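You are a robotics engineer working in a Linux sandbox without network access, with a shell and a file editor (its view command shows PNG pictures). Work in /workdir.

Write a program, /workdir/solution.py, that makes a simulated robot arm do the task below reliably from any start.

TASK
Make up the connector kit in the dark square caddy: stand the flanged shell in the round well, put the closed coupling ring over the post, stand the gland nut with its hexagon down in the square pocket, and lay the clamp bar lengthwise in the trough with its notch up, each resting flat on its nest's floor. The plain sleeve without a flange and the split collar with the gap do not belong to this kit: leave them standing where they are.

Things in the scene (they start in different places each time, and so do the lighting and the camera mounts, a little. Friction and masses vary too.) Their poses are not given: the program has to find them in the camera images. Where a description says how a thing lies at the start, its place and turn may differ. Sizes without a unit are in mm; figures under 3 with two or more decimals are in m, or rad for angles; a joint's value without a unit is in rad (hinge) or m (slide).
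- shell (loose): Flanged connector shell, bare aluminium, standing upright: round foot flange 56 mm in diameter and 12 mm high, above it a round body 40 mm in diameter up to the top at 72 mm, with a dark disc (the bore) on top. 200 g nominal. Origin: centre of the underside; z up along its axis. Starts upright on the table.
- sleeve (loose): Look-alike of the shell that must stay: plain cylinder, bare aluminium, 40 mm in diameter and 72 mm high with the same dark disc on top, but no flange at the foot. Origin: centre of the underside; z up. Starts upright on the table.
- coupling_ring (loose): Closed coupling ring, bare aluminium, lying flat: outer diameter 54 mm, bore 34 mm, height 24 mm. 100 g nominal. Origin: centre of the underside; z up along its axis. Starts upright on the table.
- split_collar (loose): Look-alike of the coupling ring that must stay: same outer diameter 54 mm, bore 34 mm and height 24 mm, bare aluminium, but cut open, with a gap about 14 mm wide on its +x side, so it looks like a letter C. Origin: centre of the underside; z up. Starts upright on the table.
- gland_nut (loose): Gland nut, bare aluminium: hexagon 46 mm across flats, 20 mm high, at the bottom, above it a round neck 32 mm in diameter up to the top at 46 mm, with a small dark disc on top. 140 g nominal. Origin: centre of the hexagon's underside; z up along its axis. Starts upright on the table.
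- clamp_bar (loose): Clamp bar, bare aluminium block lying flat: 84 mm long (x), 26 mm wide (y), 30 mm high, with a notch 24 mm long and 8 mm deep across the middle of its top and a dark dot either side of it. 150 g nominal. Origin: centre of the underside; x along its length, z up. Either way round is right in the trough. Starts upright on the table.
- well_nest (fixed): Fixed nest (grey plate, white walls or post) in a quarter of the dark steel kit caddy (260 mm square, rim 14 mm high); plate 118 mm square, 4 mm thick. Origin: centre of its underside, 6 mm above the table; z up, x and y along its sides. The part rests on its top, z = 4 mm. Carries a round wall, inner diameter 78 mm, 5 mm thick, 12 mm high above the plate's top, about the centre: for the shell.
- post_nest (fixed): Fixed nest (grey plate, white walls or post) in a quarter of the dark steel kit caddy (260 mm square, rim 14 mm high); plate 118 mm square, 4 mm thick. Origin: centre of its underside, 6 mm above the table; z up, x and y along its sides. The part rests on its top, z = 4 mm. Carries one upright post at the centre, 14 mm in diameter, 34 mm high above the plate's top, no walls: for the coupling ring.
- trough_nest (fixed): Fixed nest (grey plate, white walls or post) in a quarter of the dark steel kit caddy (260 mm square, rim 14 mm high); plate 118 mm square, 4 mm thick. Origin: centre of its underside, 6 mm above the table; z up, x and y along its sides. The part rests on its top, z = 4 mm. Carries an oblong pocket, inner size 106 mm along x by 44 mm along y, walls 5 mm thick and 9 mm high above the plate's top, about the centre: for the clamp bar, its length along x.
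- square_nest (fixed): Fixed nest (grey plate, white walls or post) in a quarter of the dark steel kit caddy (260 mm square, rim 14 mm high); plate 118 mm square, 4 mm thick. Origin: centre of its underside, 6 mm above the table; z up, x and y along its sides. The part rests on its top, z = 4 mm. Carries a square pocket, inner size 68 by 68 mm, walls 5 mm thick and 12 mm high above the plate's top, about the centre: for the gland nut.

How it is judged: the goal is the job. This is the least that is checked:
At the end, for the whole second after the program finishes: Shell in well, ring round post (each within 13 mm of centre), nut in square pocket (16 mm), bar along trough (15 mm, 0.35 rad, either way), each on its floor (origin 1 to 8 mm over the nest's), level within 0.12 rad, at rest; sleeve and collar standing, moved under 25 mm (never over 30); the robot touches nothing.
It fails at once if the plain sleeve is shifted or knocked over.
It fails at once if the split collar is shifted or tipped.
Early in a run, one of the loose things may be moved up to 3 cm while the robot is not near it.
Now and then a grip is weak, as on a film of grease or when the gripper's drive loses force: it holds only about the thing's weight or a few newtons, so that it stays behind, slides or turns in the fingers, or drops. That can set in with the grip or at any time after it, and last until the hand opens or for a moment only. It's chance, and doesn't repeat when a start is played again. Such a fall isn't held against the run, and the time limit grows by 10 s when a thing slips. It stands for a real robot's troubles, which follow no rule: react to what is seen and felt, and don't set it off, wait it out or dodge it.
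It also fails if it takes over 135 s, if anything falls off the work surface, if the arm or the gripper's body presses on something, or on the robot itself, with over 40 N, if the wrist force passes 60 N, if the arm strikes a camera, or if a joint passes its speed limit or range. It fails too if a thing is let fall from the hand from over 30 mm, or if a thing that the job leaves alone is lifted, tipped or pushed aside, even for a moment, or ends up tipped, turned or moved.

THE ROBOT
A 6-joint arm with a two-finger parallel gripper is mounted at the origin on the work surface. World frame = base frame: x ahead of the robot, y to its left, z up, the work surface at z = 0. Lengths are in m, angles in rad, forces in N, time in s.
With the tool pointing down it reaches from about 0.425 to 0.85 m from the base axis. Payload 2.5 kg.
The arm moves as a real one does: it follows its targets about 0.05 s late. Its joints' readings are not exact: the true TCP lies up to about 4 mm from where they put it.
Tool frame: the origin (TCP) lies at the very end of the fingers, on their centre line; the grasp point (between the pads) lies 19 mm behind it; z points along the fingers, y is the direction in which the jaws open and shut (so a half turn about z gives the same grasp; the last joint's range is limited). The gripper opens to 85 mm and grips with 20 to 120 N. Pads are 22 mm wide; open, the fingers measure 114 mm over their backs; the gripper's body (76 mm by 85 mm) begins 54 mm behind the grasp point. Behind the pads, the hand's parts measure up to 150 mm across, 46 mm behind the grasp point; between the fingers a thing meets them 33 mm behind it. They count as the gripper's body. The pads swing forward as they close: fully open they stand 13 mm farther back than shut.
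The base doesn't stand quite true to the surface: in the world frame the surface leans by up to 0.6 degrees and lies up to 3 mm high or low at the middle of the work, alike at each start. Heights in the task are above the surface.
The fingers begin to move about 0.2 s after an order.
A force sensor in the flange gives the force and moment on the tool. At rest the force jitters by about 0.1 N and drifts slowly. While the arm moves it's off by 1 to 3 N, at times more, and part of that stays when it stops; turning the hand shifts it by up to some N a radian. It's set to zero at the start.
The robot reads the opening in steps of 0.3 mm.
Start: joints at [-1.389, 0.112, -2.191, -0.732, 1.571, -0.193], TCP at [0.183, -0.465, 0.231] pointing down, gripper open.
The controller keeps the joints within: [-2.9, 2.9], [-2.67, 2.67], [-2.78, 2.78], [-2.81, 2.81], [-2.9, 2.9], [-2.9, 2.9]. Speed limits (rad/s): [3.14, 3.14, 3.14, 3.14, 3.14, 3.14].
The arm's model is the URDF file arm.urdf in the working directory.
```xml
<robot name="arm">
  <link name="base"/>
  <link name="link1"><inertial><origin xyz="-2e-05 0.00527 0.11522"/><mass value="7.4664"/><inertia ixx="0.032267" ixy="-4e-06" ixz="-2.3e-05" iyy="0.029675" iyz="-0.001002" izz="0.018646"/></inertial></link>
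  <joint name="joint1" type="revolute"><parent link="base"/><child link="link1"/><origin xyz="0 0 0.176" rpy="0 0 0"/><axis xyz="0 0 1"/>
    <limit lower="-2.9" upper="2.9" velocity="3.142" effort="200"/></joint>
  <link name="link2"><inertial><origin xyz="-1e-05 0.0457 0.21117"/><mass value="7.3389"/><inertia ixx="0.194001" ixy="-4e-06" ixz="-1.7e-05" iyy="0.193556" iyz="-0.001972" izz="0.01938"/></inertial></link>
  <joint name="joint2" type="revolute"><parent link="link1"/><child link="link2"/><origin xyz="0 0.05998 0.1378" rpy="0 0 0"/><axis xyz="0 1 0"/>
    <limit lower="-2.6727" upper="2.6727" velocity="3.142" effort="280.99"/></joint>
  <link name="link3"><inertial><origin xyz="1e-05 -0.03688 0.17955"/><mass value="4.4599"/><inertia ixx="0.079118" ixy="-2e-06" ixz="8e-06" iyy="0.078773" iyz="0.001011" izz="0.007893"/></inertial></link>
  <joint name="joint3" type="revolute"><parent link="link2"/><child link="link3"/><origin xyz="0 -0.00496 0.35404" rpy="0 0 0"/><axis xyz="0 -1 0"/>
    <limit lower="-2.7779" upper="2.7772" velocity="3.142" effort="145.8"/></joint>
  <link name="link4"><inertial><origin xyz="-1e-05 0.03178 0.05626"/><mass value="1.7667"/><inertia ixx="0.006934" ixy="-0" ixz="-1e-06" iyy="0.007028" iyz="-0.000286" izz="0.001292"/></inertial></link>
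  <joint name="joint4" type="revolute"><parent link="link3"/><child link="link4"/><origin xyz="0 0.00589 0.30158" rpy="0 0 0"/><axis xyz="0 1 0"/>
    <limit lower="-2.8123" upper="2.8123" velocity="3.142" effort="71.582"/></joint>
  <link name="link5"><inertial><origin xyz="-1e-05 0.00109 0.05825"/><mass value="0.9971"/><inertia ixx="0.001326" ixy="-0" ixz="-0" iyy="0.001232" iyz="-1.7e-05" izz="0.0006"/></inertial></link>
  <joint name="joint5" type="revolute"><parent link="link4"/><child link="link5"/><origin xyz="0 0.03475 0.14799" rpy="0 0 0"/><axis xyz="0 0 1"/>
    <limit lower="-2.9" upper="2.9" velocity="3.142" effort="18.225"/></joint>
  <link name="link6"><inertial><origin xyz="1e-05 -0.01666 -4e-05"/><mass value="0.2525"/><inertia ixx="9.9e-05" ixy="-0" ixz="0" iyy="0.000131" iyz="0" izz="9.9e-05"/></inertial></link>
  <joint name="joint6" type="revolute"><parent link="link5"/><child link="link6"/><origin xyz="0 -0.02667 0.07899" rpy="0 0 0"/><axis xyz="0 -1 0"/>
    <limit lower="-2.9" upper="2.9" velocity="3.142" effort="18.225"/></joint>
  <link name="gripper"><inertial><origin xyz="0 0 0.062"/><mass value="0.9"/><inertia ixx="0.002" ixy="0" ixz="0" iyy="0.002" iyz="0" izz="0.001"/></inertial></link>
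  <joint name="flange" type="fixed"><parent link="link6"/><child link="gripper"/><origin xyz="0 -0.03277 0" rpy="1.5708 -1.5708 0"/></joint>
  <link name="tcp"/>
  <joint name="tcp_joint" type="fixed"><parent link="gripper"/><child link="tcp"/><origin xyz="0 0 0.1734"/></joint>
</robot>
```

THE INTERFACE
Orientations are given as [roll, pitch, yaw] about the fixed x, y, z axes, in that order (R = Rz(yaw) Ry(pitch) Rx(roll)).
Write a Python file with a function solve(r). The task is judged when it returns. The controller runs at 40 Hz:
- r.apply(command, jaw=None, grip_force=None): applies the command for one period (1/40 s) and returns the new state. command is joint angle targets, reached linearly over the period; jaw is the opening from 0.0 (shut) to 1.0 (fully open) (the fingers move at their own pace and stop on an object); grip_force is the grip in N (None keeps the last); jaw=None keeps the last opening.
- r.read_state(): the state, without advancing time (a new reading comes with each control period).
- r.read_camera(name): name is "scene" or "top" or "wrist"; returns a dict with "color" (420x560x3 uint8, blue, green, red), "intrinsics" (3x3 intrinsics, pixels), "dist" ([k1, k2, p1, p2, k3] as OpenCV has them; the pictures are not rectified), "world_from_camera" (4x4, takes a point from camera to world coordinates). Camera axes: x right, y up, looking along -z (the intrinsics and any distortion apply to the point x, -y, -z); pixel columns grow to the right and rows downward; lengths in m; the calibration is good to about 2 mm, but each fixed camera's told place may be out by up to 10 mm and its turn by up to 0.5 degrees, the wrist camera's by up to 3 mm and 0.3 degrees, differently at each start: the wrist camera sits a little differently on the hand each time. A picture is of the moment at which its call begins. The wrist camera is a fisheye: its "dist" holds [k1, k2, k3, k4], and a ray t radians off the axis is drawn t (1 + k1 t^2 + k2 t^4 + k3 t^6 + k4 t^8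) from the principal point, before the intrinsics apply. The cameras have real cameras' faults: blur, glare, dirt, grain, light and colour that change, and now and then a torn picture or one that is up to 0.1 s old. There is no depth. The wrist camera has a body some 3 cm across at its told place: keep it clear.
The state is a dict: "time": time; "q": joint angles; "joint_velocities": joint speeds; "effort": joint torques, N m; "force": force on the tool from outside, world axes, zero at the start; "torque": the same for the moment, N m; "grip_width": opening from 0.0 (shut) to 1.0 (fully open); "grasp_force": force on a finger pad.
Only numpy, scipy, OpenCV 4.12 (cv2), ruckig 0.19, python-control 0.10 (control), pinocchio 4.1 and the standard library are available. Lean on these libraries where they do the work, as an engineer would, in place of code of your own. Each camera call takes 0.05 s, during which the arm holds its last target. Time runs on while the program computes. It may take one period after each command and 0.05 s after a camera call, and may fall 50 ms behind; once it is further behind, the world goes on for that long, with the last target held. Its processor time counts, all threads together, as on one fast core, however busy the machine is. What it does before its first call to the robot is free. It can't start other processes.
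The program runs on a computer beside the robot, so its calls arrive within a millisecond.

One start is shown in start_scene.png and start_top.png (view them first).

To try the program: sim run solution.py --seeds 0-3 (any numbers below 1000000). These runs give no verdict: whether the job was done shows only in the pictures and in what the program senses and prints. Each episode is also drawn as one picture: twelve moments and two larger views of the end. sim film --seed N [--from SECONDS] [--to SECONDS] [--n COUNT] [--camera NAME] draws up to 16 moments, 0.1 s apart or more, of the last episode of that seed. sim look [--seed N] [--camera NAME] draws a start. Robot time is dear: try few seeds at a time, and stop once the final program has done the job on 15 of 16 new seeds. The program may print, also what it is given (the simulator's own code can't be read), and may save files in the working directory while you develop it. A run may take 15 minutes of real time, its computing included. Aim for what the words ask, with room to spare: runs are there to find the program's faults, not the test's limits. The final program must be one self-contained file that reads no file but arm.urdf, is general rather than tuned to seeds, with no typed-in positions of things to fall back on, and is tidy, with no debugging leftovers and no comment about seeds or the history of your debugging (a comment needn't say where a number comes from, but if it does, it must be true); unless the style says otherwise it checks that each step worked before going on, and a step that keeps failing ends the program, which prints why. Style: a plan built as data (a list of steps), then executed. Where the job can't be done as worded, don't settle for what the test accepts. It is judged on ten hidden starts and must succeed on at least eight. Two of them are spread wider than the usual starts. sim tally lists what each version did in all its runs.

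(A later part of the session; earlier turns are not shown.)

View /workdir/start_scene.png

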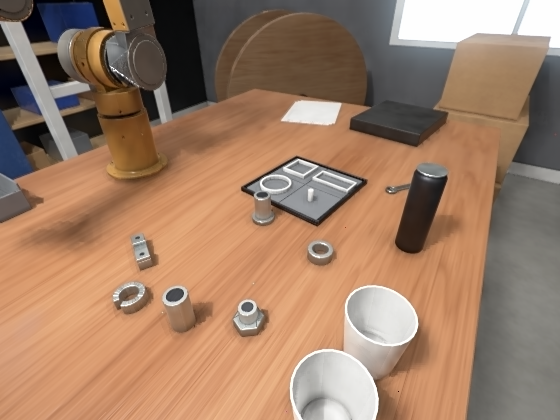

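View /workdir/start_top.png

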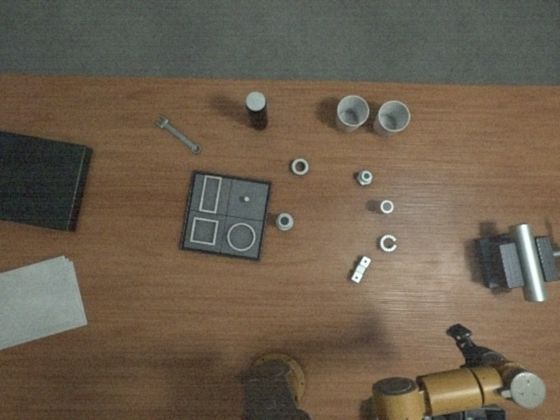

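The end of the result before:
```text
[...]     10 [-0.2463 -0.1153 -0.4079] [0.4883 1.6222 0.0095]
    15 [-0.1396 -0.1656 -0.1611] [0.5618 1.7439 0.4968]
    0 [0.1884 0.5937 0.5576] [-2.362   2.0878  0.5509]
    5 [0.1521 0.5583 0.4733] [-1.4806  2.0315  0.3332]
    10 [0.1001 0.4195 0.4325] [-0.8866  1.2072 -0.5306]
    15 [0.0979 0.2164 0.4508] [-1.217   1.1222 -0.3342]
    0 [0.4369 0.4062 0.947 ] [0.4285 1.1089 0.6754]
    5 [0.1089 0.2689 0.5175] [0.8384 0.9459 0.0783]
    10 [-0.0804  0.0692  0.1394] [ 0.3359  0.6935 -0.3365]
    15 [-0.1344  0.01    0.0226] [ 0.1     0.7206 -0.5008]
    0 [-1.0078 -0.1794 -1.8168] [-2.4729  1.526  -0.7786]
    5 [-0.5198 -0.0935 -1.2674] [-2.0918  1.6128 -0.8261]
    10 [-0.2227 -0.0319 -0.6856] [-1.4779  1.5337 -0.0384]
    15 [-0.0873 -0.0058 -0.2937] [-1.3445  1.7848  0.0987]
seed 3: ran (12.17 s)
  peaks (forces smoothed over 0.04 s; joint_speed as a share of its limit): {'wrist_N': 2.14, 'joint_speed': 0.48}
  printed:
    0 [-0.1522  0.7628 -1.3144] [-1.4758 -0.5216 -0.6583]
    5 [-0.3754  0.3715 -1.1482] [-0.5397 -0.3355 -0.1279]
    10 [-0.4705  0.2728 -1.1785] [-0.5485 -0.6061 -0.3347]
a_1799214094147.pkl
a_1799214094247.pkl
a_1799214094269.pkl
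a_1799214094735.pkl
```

```bash
cd /workdir; ls data; cat > dev/show.py <<'E'
import pickle,glob,cv2,numpy as np,sys
fs=sorted(glob.glob('data/a_*'))
for k in range(0,len(fs),2):
    rows=[]
    for f in fs[k:k+2]:
        o=[c['color'] for c in pickle.load(open(f,'rb')) if c['name']=='wrist'][::2]
        rows+=[np.hstack(o[:3]),np.hstack(o[3:])]
    cv2.imwrite(f'm{k//2}.png',np.vstack(rows))
E
python dev/show.py; sim tally
```

View /workdir/m0.png

View /workdir/m1.png

```text
a_1799214094147.pkl
a_1799214094247.pkl
a_1799214094269.pkl
a_1799214094735.pkl
version 1, dev/p0.py: 1 runs, on seeds 0; peak wrist force 0 N, highest fall 0 mm, largest shift of a thing to be left alone 0 mm
version 2, dev/p1.py: 4 runs, on seeds 1-4; peak wrist force 2 N, highest fall 0 mm, largest shift of a thing to be left alone 0 mm
The program as it stands hasn't run.
```

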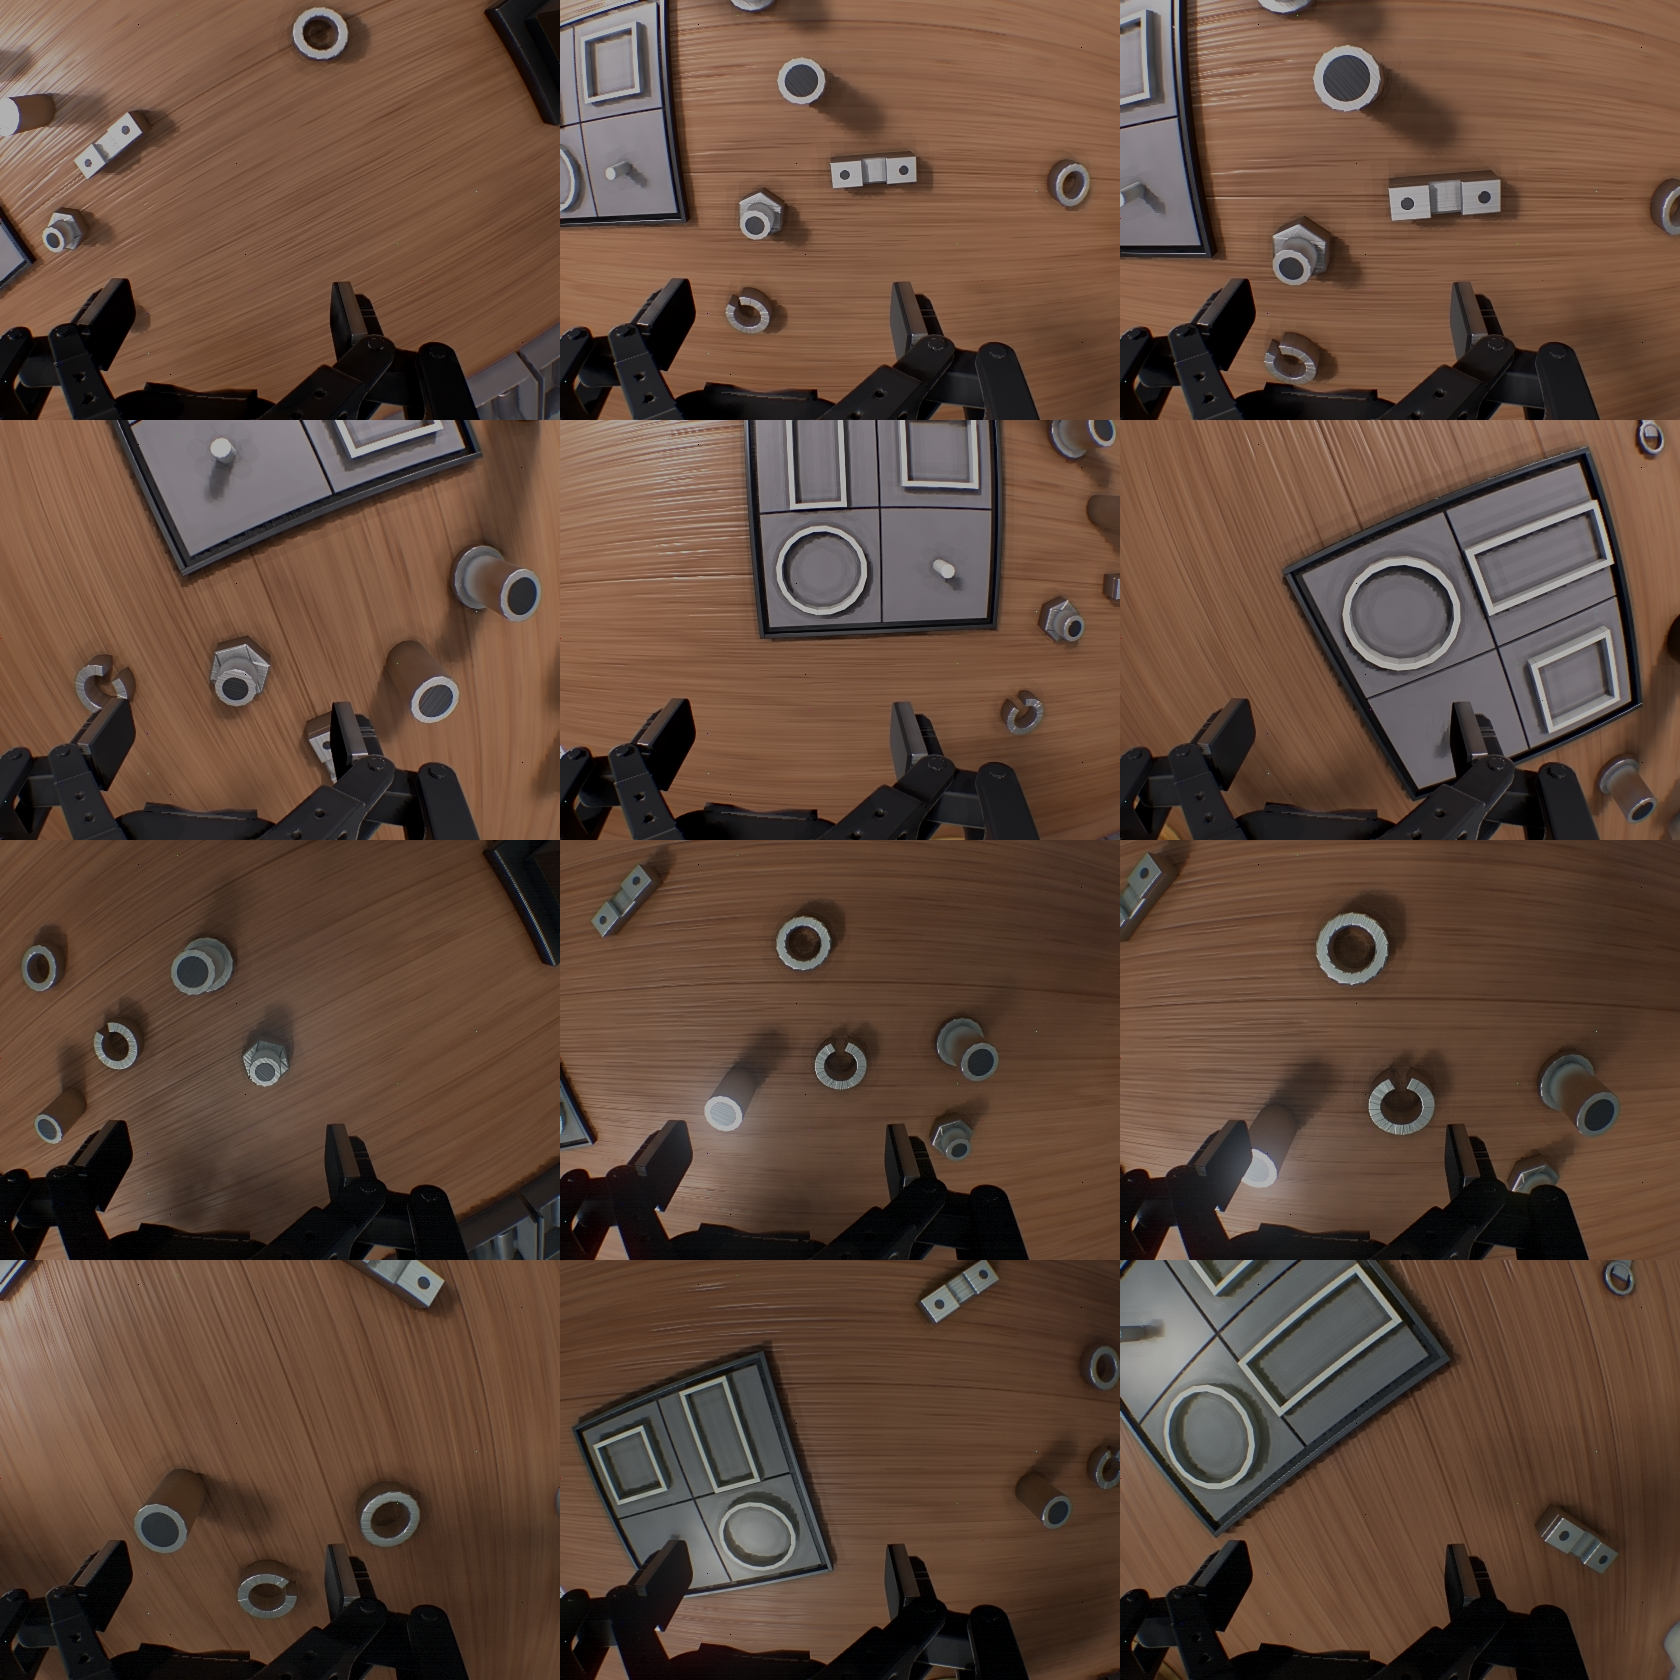

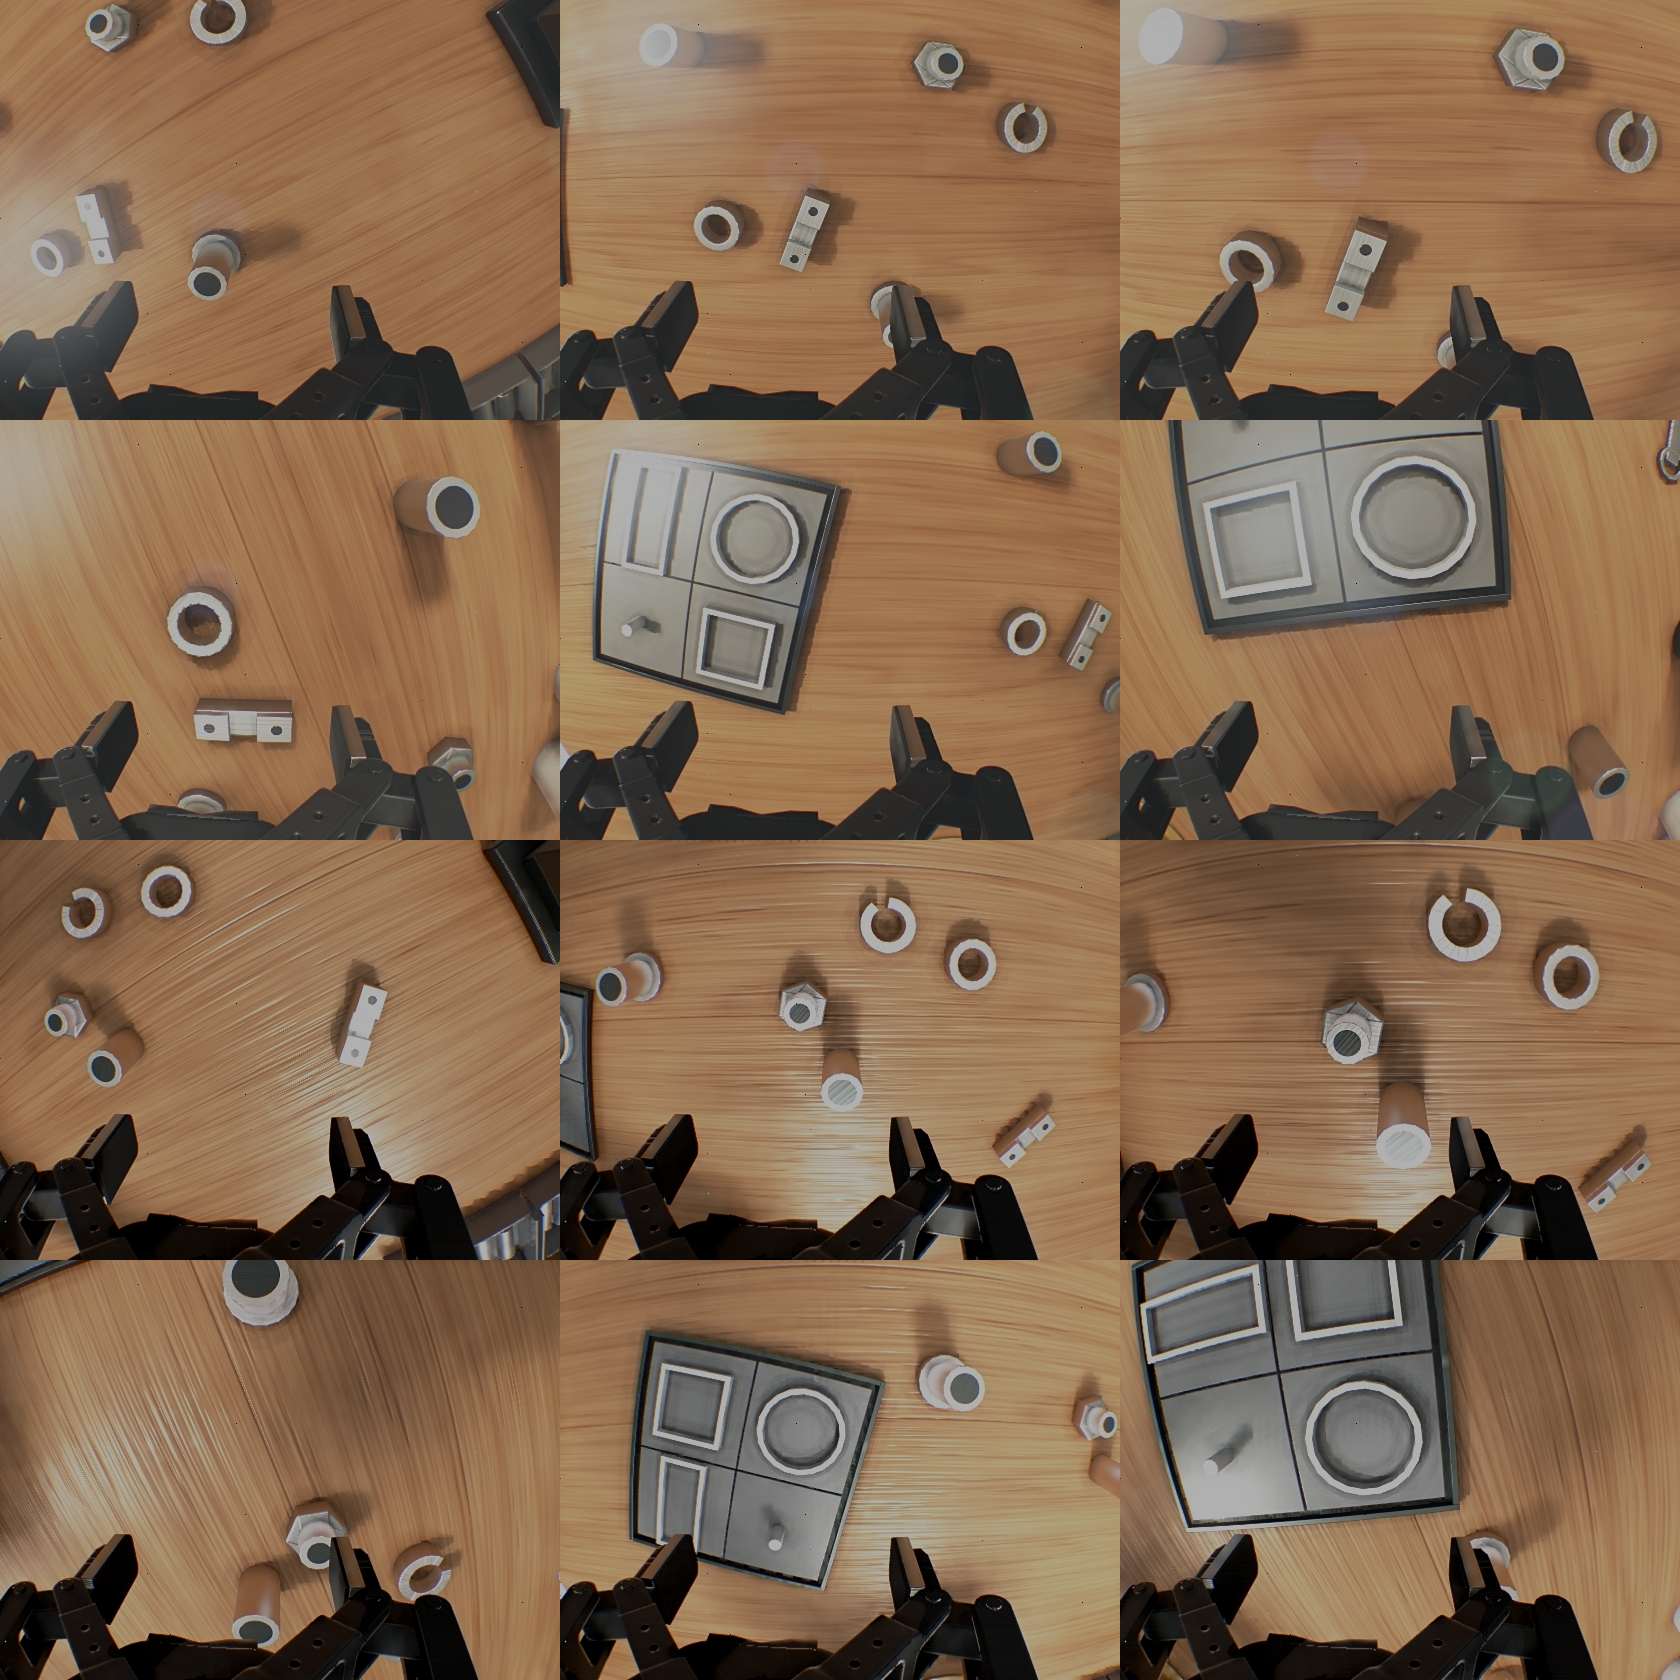

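```bash
cd /workdir; cat > dev/o.py <<'E'
import pickle,glob,cv2,numpy as np,sys
def proj(c,P):
    T=c['world_from_camera']; p=(P-T[:3,3])@T[:3,:3]*[1,-1,-1]; K=c['intrinsics']; d=c['dist']
    if len(d)==4:
        r=np.hypot(p[...,0],p[...,1]); t=np.arctan2(r,p[...,2]); s=t*(1+d[0]*t*t)/r
    else:
        r2=(p[...,0]**2+p[...,1]**2)/p[...,2]**2; s=(1+d[0]*r2+d[1]*r2*r2)/p[...,2]
    return (p[...,0]*s*K[0,0]+K[0,2]).astype('f4'),(p[...,1]*s*K[1,1]+K[1,2]).astype('f4')
def ortho(c,x,y,z,h,res):
    g=np.arange(-h,h,res); X,Y=np.meshgrid(x+g,y+g); return cv2.remap(c['color'],*proj(c,np.dstack([X,Y,0*X+z])),cv2.INTER_CUBIC)
def back(c,u,v,z):
    from scipy.optimize import fsolve
    return fsolve(lambda p:(lambda T,K,d:(lambda q:(lambda r:np.array([q[0],q[1]])*np.arctan2(r,q[2])*(1+d[0]*np.arctan2(r,q[2])**2)/r*K[0,0]+K[:2,2]-[u,v])(np.hypot(q[0],q[1])))((np.r_[p,z]-T[:3,3])@T[:3,:3]*[1,-1,-1]))(c['world_from_camera'],c['intrinsics'],c['dist']),[.5,0])
if __name__=='__main__':
    fs=sorted(glob.glob('data/a_*')); W=[c for c in pickle.load(open(fs[0],'rb')) if c['name']=='wrist'][::2]
    t=[]
    for k,u,v,z,h in [(2,228,78,.072,.05),(2,174,268,.046,.05),(2,325,200,.03,.05),(0,320,33,.024,.05),(4,320,90,.01,.15),(5,330,200,.01,.15)]:
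        p=back(W[k],u,v,z); im=ortho(W[k],*p,z,h,h/250)
        for i in range(0,500,50): cv2.line(im,(i,0),(i,500),(0,255,0),1); cv2.line(im,(0,i),(500,i),(0,255,0),1)
        t.append(im[:500,:500])
    cv2.imwrite('m.png',np.vstack([np.hstack(t[:3]),np.hstack(t[3:])]))
E
python dev/o.py; for s in $(seq 10 39); do sim look --seed $s --camera top; done | tail -1
```

View /workdir/m.png

```text
picture: /workdir/pics/look_37.png
```

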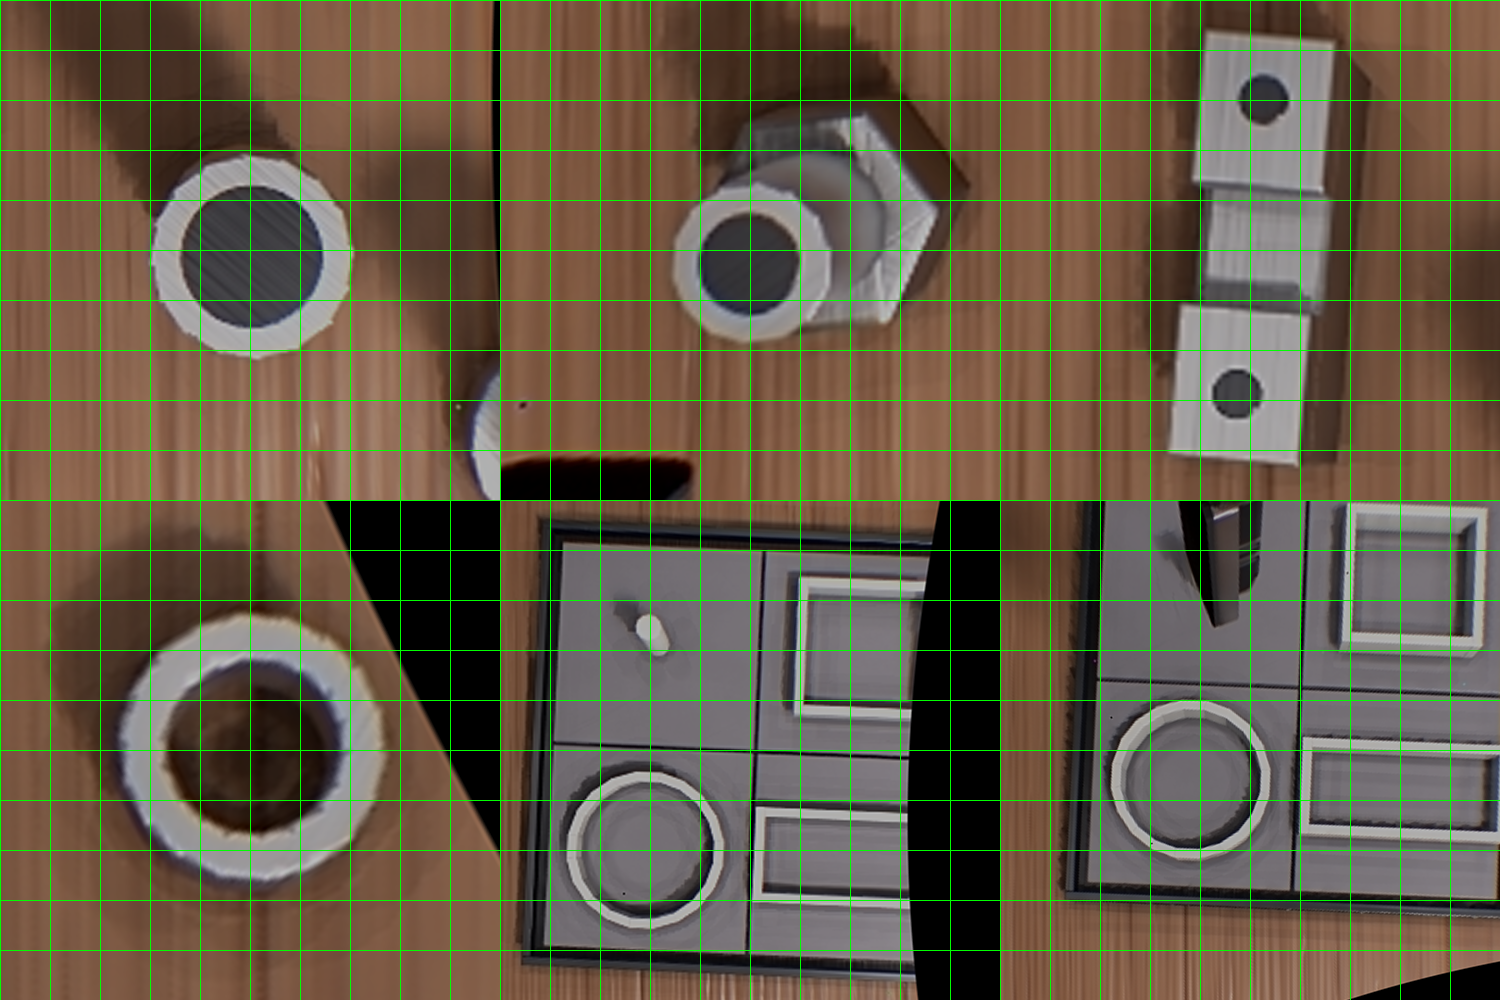

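```bash
cd /workdir; cat > dev/vis.py <<'E'
from dataclasses import dataclass, field
import cv2
import numpy as np
from scipy.optimize import linear_sum_assignment
from scipy.spatial.transform import Rotation

cv2.setNumThreads(1)
MM = 1e-3

# ---------------------------------------------------------------- shapes
# An outline is an (n, 6) array: points on the edges of a thing's upward faces, each with the
# direction across the edge from its dark side to its bright side.  Arguments are in mm.

def circle(radius, z, sign=1, x=0.0):
    """A round edge; sign is 1 if it is bright inside and -1 if it is dark inside."""
    a = np.linspace(0, 2 * np.pi, max(8, int(2 * radius)), endpoint=False)
    c, s, o = np.cos(a), np.sin(a), np.ones_like(a)
    return np.c_[(x + radius * c) * MM, radius * s * MM, z * MM * o, -sign * c, -sign * s, 0 * o]


def polygon(corners, z, sign=1, step=3.0):
    """A closed edge through corners given anticlockwise."""
    rows = []
    for a, b in zip(np.array(corners, float), np.roll(corners, -1, axis=0)):
        length = np.linalg.norm(b - a)
        n = int(length / step)
        dx, dy = (b - a) / length
        rows += [[*(a + (b - a) * (i + 0.5) / n) * MM, z * MM, -sign * dy, sign * dx, 0] for i in range(n)]
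    return np.array(rows)


def rectangle(lx, ly, z, sign=1, x=0.0, y=0.0, step=3.0):
    corners = np.array([[-1, -1], [1, -1], [1, 1], [-1, 1]]) * [lx / 2, ly / 2] + [x, y]
    return polygon(corners, z, sign, step)


def hexagon(across_flats, z):
    a = np.arange(6) * np.pi / 3
    return polygon(np.c_[np.cos(a), np.sin(a)] * across_flats / np.sqrt(3), z, step=4.0)


def placed(outline, x=0.0, y=0.0, yaw=0.0):
    turn = Rotation.from_euler("z", yaw).as_matrix()
    return np.c_[outline[:, :3] @ turn.T + [x, y, 0], outline[:, 3:] @ turn.T]


@dataclass(frozen=True, eq=False)
class Shape:
    outline: np.ndarray
    height: float
    period: float = 0.0     # turn after which the outline repeats; 0 if it is round


TUBE = Shape(np.r_[circle(20, 72), circle(14, 72, -1)], 0.072)
ANNULUS = Shape(np.r_[circle(27, 24), circle(17, 24, -1)], 0.024)
NUT = Shape(np.r_[circle(16, 46), circle(10, 46, -1), circle(10, 46, -1), hexagon(46, 20)], 0.046, np.pi / 3)
BAR = Shape(np.r_[rectangle(84, 26, 30), circle(5, 30, -1, 29), circle(5, 30, -1, -29), circle(5, 30, -1, 29), circle(5, 30, -1, -29)], 0.030, np.pi)
SHAPES = dict(tube=TUBE, annulus=ANNULUS, nut=NUT, bar=BAR)
QUARTERS = np.array([[1, 1], [-1, 1], [-1, -1], [1, -1]]) * 0.060
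CADDY = Shape(rectangle(238, 238, 10, step=6), 0.014, np.pi / 2)
PLATES = np.vstack([rectangle(118, 118, 10, 1, x / MM, y / MM, step=12) for x, y in QUARTERS])
NESTS = {
    "well": np.r_[circle(44, 22), circle(39, 22, -1)][::2],
    "post": circle(7, 44),
    "square": np.r_[rectangle(78, 78, 22, step=6), rectangle(68, 68, 22, -1, step=6)],
    "trough": np.r_[rectangle(116, 54, 19, step=6), rectangle(106, 44, 19, -1, step=6)],
}
K_RED = 0.35
EPS = 3.0


class View:
    """One picture with its calibration."""

    def __init__(self, shot, mask=None):
        self.K, self.dist = np.array(shot["intrinsics"]), np.array(shot["dist"])
        pose = np.array(shot["world_from_camera"])
        self.axes, self.eye = pose[:3, :3] * [1, -1, -1], pose[:3, 3]
        colour = cv2.GaussianBlur(shot["color"].astype(np.float32), (0, 0), 0.6)
        self.grey = colour[..., 0] - K_RED * colour[..., 2]
        self.grey[:2] = self.grey[-2:] = np.nan
        if mask is not None:
            self.grey[mask] = np.nan

    def pixels(self, points):
        p = (points - self.eye).astype(np.float32) @ self.axes.astype(np.float32)
        x, y, z = p[..., 0], p[..., 1], p[..., 2]
        r = np.sqrt(x * x + y * y) + 1e-9
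        k = self.dist.astype(np.float32)
        if len(k) == 4:
            t = np.arctan2(r, z)
            t2 = t * t
            scale = t * (1 + t2 * (k[0] + t2 * (k[1] + t2 * (k[2] + t2 * k[3])))) / r
        else:
            t2 = (r / z) ** 2
            scale = (1 + t2 * (k[0] + t2 * (k[1] + t2 * k[4]))) / z
        K = self.K.astype(np.float32)
        return x * scale * K[0, 0] + K[0, 2], y * scale * K[1, 1] + K[1, 2]

    def sample(self, points):
        """Greyness at an (m, n, 3) array of world points; NaN where they are out of sight."""
        return cv2.remap(self.grey, *self.pixels(points), cv2.INTER_LINEAR, borderValue=np.nan)

    def pixel_size(self, point):
        return np.linalg.norm(point - self.eye) / self.K[0, 0]

    def search(self, shape, centre, half, res, z=0.0):
        """Match an upright shape over a level patch; returns grid points, best score and its yaw."""
        span = np.linalg.norm(shape.outline[:, :2], axis=1).max()
        pad = int(span / res) + 2
        gx, gy = (c + res * np.arange(-int(h / res) - pad, int(h / res) + pad + 1) for c, h in zip(centre, half))
        grid = np.dstack(np.meshgrid(gx, gy))
        slopes = {}
        for level in np.unique(shape.outline[:, 2]):
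            flat = self.sample(np.dstack([grid, np.full(grid.shape[:2], z + level)]))
            flat = cv2.GaussianBlur(flat, (3, 3), 0.6)
            g = np.nan_to_num(np.dstack([cv2.Sobel(flat, -1, 1, 0), cv2.Sobel(flat, -1, 0, 1)]) / 8)
            slopes[level] = g / np.sqrt(g[..., :1] ** 2 + g[..., 1:] ** 2 + EPS ** 2)
        yaws = np.linspace(0, shape.period, max(1, int(shape.period * span / (2 * res))), endpoint=False)
        scores = []
        for yaw in yaws:
            outline, total = placed(shape.outline, yaw=yaw), 0
            for level, g in slopes.items():
                edge = outline[np.isclose(outline[:, 2], level)]
                col, row = (np.rint(edge[:, :2] / res).astype(int) + pad).T
                kernel = np.zeros((2 * pad + 1, 2 * pad + 1, 2), np.float32)
                np.add.at(kernel, (row, col), edge[:, 3:5] / len(outline))
                total = total + cv2.matchTemplate(g, kernel, cv2.TM_CCORR)
            scores.append(total)
        return grid[pad:-pad, pad:-pad], np.max(scores, axis=0), yaws[np.argmax(scores, axis=0)]

    def match(self, outline, poses, blur=0.0):
        """Edge evidence (-1 to 1, NaN if unseen) for each point of an outline at each pose."""
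        poses = np.atleast_2d(poses)
        turn = Rotation.from_euler("xyz", poses[:, 3:]).as_matrix().transpose(0, 2, 1)
        reach = max(blur, self.pixel_size(poses[0, :3]))
        bright, dark = (self.sample((outline[:, :3] + s * reach * outline[:, 3:]) @ turn + poses[:, None, :3])
                        for s in (1, -1))
        step = bright - dark
        return step / np.sqrt(step * step + 15.0 ** 2)


def fit(outline, views, pose, spread, rounds=7, count=150):
    """Cross-entropy search for the pose (x, y, z, roll, pitch, yaw) that best explains the views."""
    rng = np.random.default_rng(0)
    mean, spread = np.array(pose, float), np.array(spread, float)
    cov = np.diag(spread ** 2)
    for i in range(rounds):
        poses = rng.multivariate_normal(mean, cov, count)
        poses[0] = mean
        blur = 3 * MM * 0.7 ** i
        score = sum(np.nan_to_num(v.match(outline, poses, blur)).mean(axis=1) for v in views)
        elite = poses[np.argsort(-score)[:count // 8]]
        mean, cov = elite.mean(axis=0), 0.8 * np.cov(elite.T) + 0.2 * cov
    evidence = np.concatenate([v.match(outline, mean)[0] for v in views])
    return mean, np.nansum(evidence) / max(np.isfinite(evidence).sum(), len(outline))


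def peaks(grid, score, yaw, floor, apart=0.03, most=12):
    found = []
    score = score.copy()
    while len(found) < most and score.max() > floor:
        i = np.unravel_index(score.argmax(), score.shape)
        found.append((float(score[i]), np.array([*grid[i], 0, 0, 0, yaw[i]])))
        score[np.linalg.norm(grid - grid[i], axis=-1) < apart] = 0
    return found
E
cat > dev/t1.py <<'E'
import sys,pickle,glob,time; sys.path.insert(0,'dev')
from vis import *
c0=pickle.load(open(sorted(glob.glob('data/a_*'))[0],'rb'))[0]
ims=[]
for i in list(range(1,7))+list(range(8,38)):
    c=dict(c0); c['color']=cv2.imread(f'pics/look_{i}.png'); v=View(c); t=time.process_time()
    cand=[]
    for n,s in SHAPES.items():
        g,sc,y=v.search(s,(.5,0),(.35,.7),.0025); r=np.linalg.norm(g,axis=-1); sc[(r<.38)|(r>.85)]=0
        cand+=[(a,n,p) for a,p in peaks(g,sc,y,.3)]
    g,sc,y=v.search(CADDY,(.5,0),(.35,.7),.004);r=np.linalg.norm(g,axis=-1); sc[(r<.38)|(r>.85)]=0
    cp=peaks(g,sc,y,.2,.1,2)
    cand.sort(key=lambda a:-a[0]); keep=[]
    for a in cand:
        if all(np.linalg.norm(a[2][:2]-b[2][:2])>.05 for b in keep): keep.append(a)
    print(i,round(time.process_time()-t,2),[round(a,2) for a,_ in cp],' '.join(f'{n[:3]}{a:.2f}' for a,n,p in keep[:9]))
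    im=c['color'].copy()
    for k,(a,n,p) in enumerate(keep[:8]):
        u,w=v.pixels(p[:3]); cv2.putText(im,f'{k}{n[0]}',(int(u)+9,int(w)),0,.45,(0,255,0),1)
    o=placed(CADDY.outline,*cp[0][1][[0,1,5]]); u,w=v.pixels(o[:,:3]); im[w.astype(int),u.astype(int)]=(0,0,255)
    ims.append(im[70:330,100:500])
cv2.imwrite('m.png',np.vstack([np.hstack(ims[i:i+5]) for i in range(0,35,5)]))
E
python dev/t1.py
```

View /workdir/m.png

```text
1 0.93 [0.95, 0.45] ann0.99 tub0.95 tub0.95 ann0.93 nut0.92 bar0.90 bar0.62 bar0.58 bar0.56
2 0.92 [0.91, 0.45] ann0.97 tub0.95 tub0.92 bar0.91 ann0.90 nut0.89 bar0.62 bar0.61 bar0.55
3 0.91 [0.98, 0.55] ann0.97 tub0.95 tub0.94 bar0.94 nut0.91 bar0.65 bar0.54 bar0.54 bar0.54
4 0.92 [0.97, 0.42] ann0.98 tub0.96 nut0.94 tub0.93 ann0.93 bar0.89 bar0.61 bar0.56 bar0.54
5 0.9 [0.95, 0.5] ann0.99 tub0.98 bar0.95 ann0.94 tub0.93 nut0.90 bar0.65 bar0.59 bar0.57
6 0.91 [0.96, 0.48] ann0.98 tub0.97 tub0.94 nut0.93 ann0.93 bar0.90 bar0.60 bar0.56 bar0.54
8 0.92 [0.95, 0.5] ann0.98 ann0.95 tub0.94 nut0.94 tub0.93 bar0.92 bar0.64 bar0.59 bar0.55
9 0.93 [0.96, 0.5] ann0.99 tub0.94 ann0.91 tub0.90 nut0.87 bar0.86 bar0.60 bar0.59 bar0.57
10 0.92 [0.93, 0.43] ann0.99 tub0.97 tub0.96 ann0.95 bar0.94 nut0.91 bar0.59 bar0.56 bar0.54
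11 0.93 [0.94, 0.5] ann0.99 tub0.97 tub0.92 ann0.91 nut0.88 bar0.88 bar0.63 bar0.59 bar0.53
12 0.89 [0.95, 0.41] ann0.97 nut0.95 tub0.94 tub0.94 bar0.93 ann0.92 bar0.62 bar0.57 bar0.54
13 0.9 [0.96, 0.43] ann0.99 tub0.95 ann0.94 tub0.94 nut0.92 bar0.92 bar0.59 bar0.59 bar0.58
14 0.91 [0.97, 0.41] ann0.99 tub0.97 tub0.96 ann0.94 bar0.93 nut0.93 bar0.60 bar0.56 bar0.54
15 0.94 [0.96, 0.54] ann0.99 tub0.98 tub0.96 ann0.92 bar0.91 nut0.90 bar0.61 bar0.58 bar0.57
16 0.92 [0.99, 0.46] ann0.98 tub0.94 nut0.93 tub0.93 ann0.92 bar0.92 bar0.61 bar0.57 bar0.55
17 0.95 [0.94, 0.42] ann0.99 tub0.98 nut0.96 bar0.95 tub0.94 ann0.93 bar0.58 bar0.56 bar0.53
18 0.94 [0.94, 0.51] ann0.99 tub0.95 tub0.95 nut0.94 ann0.93 bar0.92 bar0.57 bar0.57 bar0.55
19 0.93 [0.83, 0.4] ann0.97 tub0.92 tub0.92 nut0.90 bar0.89 ann0.89 bar0.65 bar0.61 bar0.60
20 0.93 [0.89, 0.5] ann0.99 tub0.94 tub0.91 bar0.90 ann0.90 nut0.88 bar0.61 bar0.60 bar0.59
21 0.93 [0.95, 0.43] ann0.99 nut0.95 tub0.94 bar0.94 tub0.94 ann0.93 bar0.60 bar0.60 bar0.52
22 0.91 [0.96, 0.44] ann0.98 tub0.94 tub0.93 ann0.90 bar0.90 nut0.90 bar0.57 bar0.55 bar0.51
23 0.91 [0.96, 0.47] ann0.99 tub0.98 tub0.96 bar0.94 ann0.94 nut0.91 bar0.60 bar0.55 bar0.55
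24 0.9 [0.96, 0.48] ann0.98 ann0.94 tub0.92 tub0.92 bar0.90 nut0.90 bar0.54 bar0.53 bar0.53
25 0.91 [0.96, 0.46] ann0.97 tub0.95 tub0.93 bar0.92 ann0.91 nut0.88 bar0.63 bar0.62 bar0.52
26 0.93 [0.95, 0.42] ann0.99 tub0.98 ann0.95 bar0.94 tub0.94 nut0.88 bar0.59 bar0.55 bar0.54
27 0.92 [0.95, 0.44] ann0.98 tub0.97 bar0.94 tub0.93 ann0.93 nut0.93 bar0.64 bar0.64 bar0.61
28 0.92 [0.95, 0.45] ann0.99 tub0.97 tub0.95 ann0.95 nut0.93 bar0.92 bar0.60 bar0.58 bar0.57
29 0.87 [0.95, 0.4] ann0.99 tub0.96 tub0.95 bar0.94 ann0.94 nut0.94 bar0.60 bar0.56 bar0.55
30 0.86 [0.84, 0.44] ann0.97 tub0.95 ann0.90 tub0.89 nut0.89 bar0.88 bar0.57 bar0.54 bar0.51
31 0.87 [0.92, 0.44] ann0.98 tub0.96 tub0.94 ann0.92 bar0.92 nut0.90 bar0.62 bar0.61 bar0.56
32 0.89 [0.94, 0.42] ann0.99 tub0.98 tub0.97 ann0.94 nut0.93 bar0.90 bar0.62 bar0.60 bar0.57
33 0.94 [0.93, 0.41] ann0.97 ann0.94 tub0.94 tub0.94 bar0.90 nut0.89 bar0.64 bar0.57 bar0.55
34 0.95 [0.91, 0.45] ann0.99 tub0.96 tub0.95 bar0.94 nut0.94 ann0.93 bar0.59 bar0.58 bar0.56
35 0.92 [0.96, 0.49] ann0.99 tub0.97 ann0.95 tub0.95 bar0.95 nut0.94 bar0.66 bar0.59 bar0.57
36 0.92 [0.96, 0.46] ann0.99 tub0.96 tub0.94 bar0.94 nut0.90 ann0.90 bar0.58 bar0.58 bar0.54
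37 0.91 [0.96, 0.5] ann0.99 ann0.95 nut0.92 tub0.91 tub0.89 bar0.66 bar0.57 bar0.56 bar0.54
```

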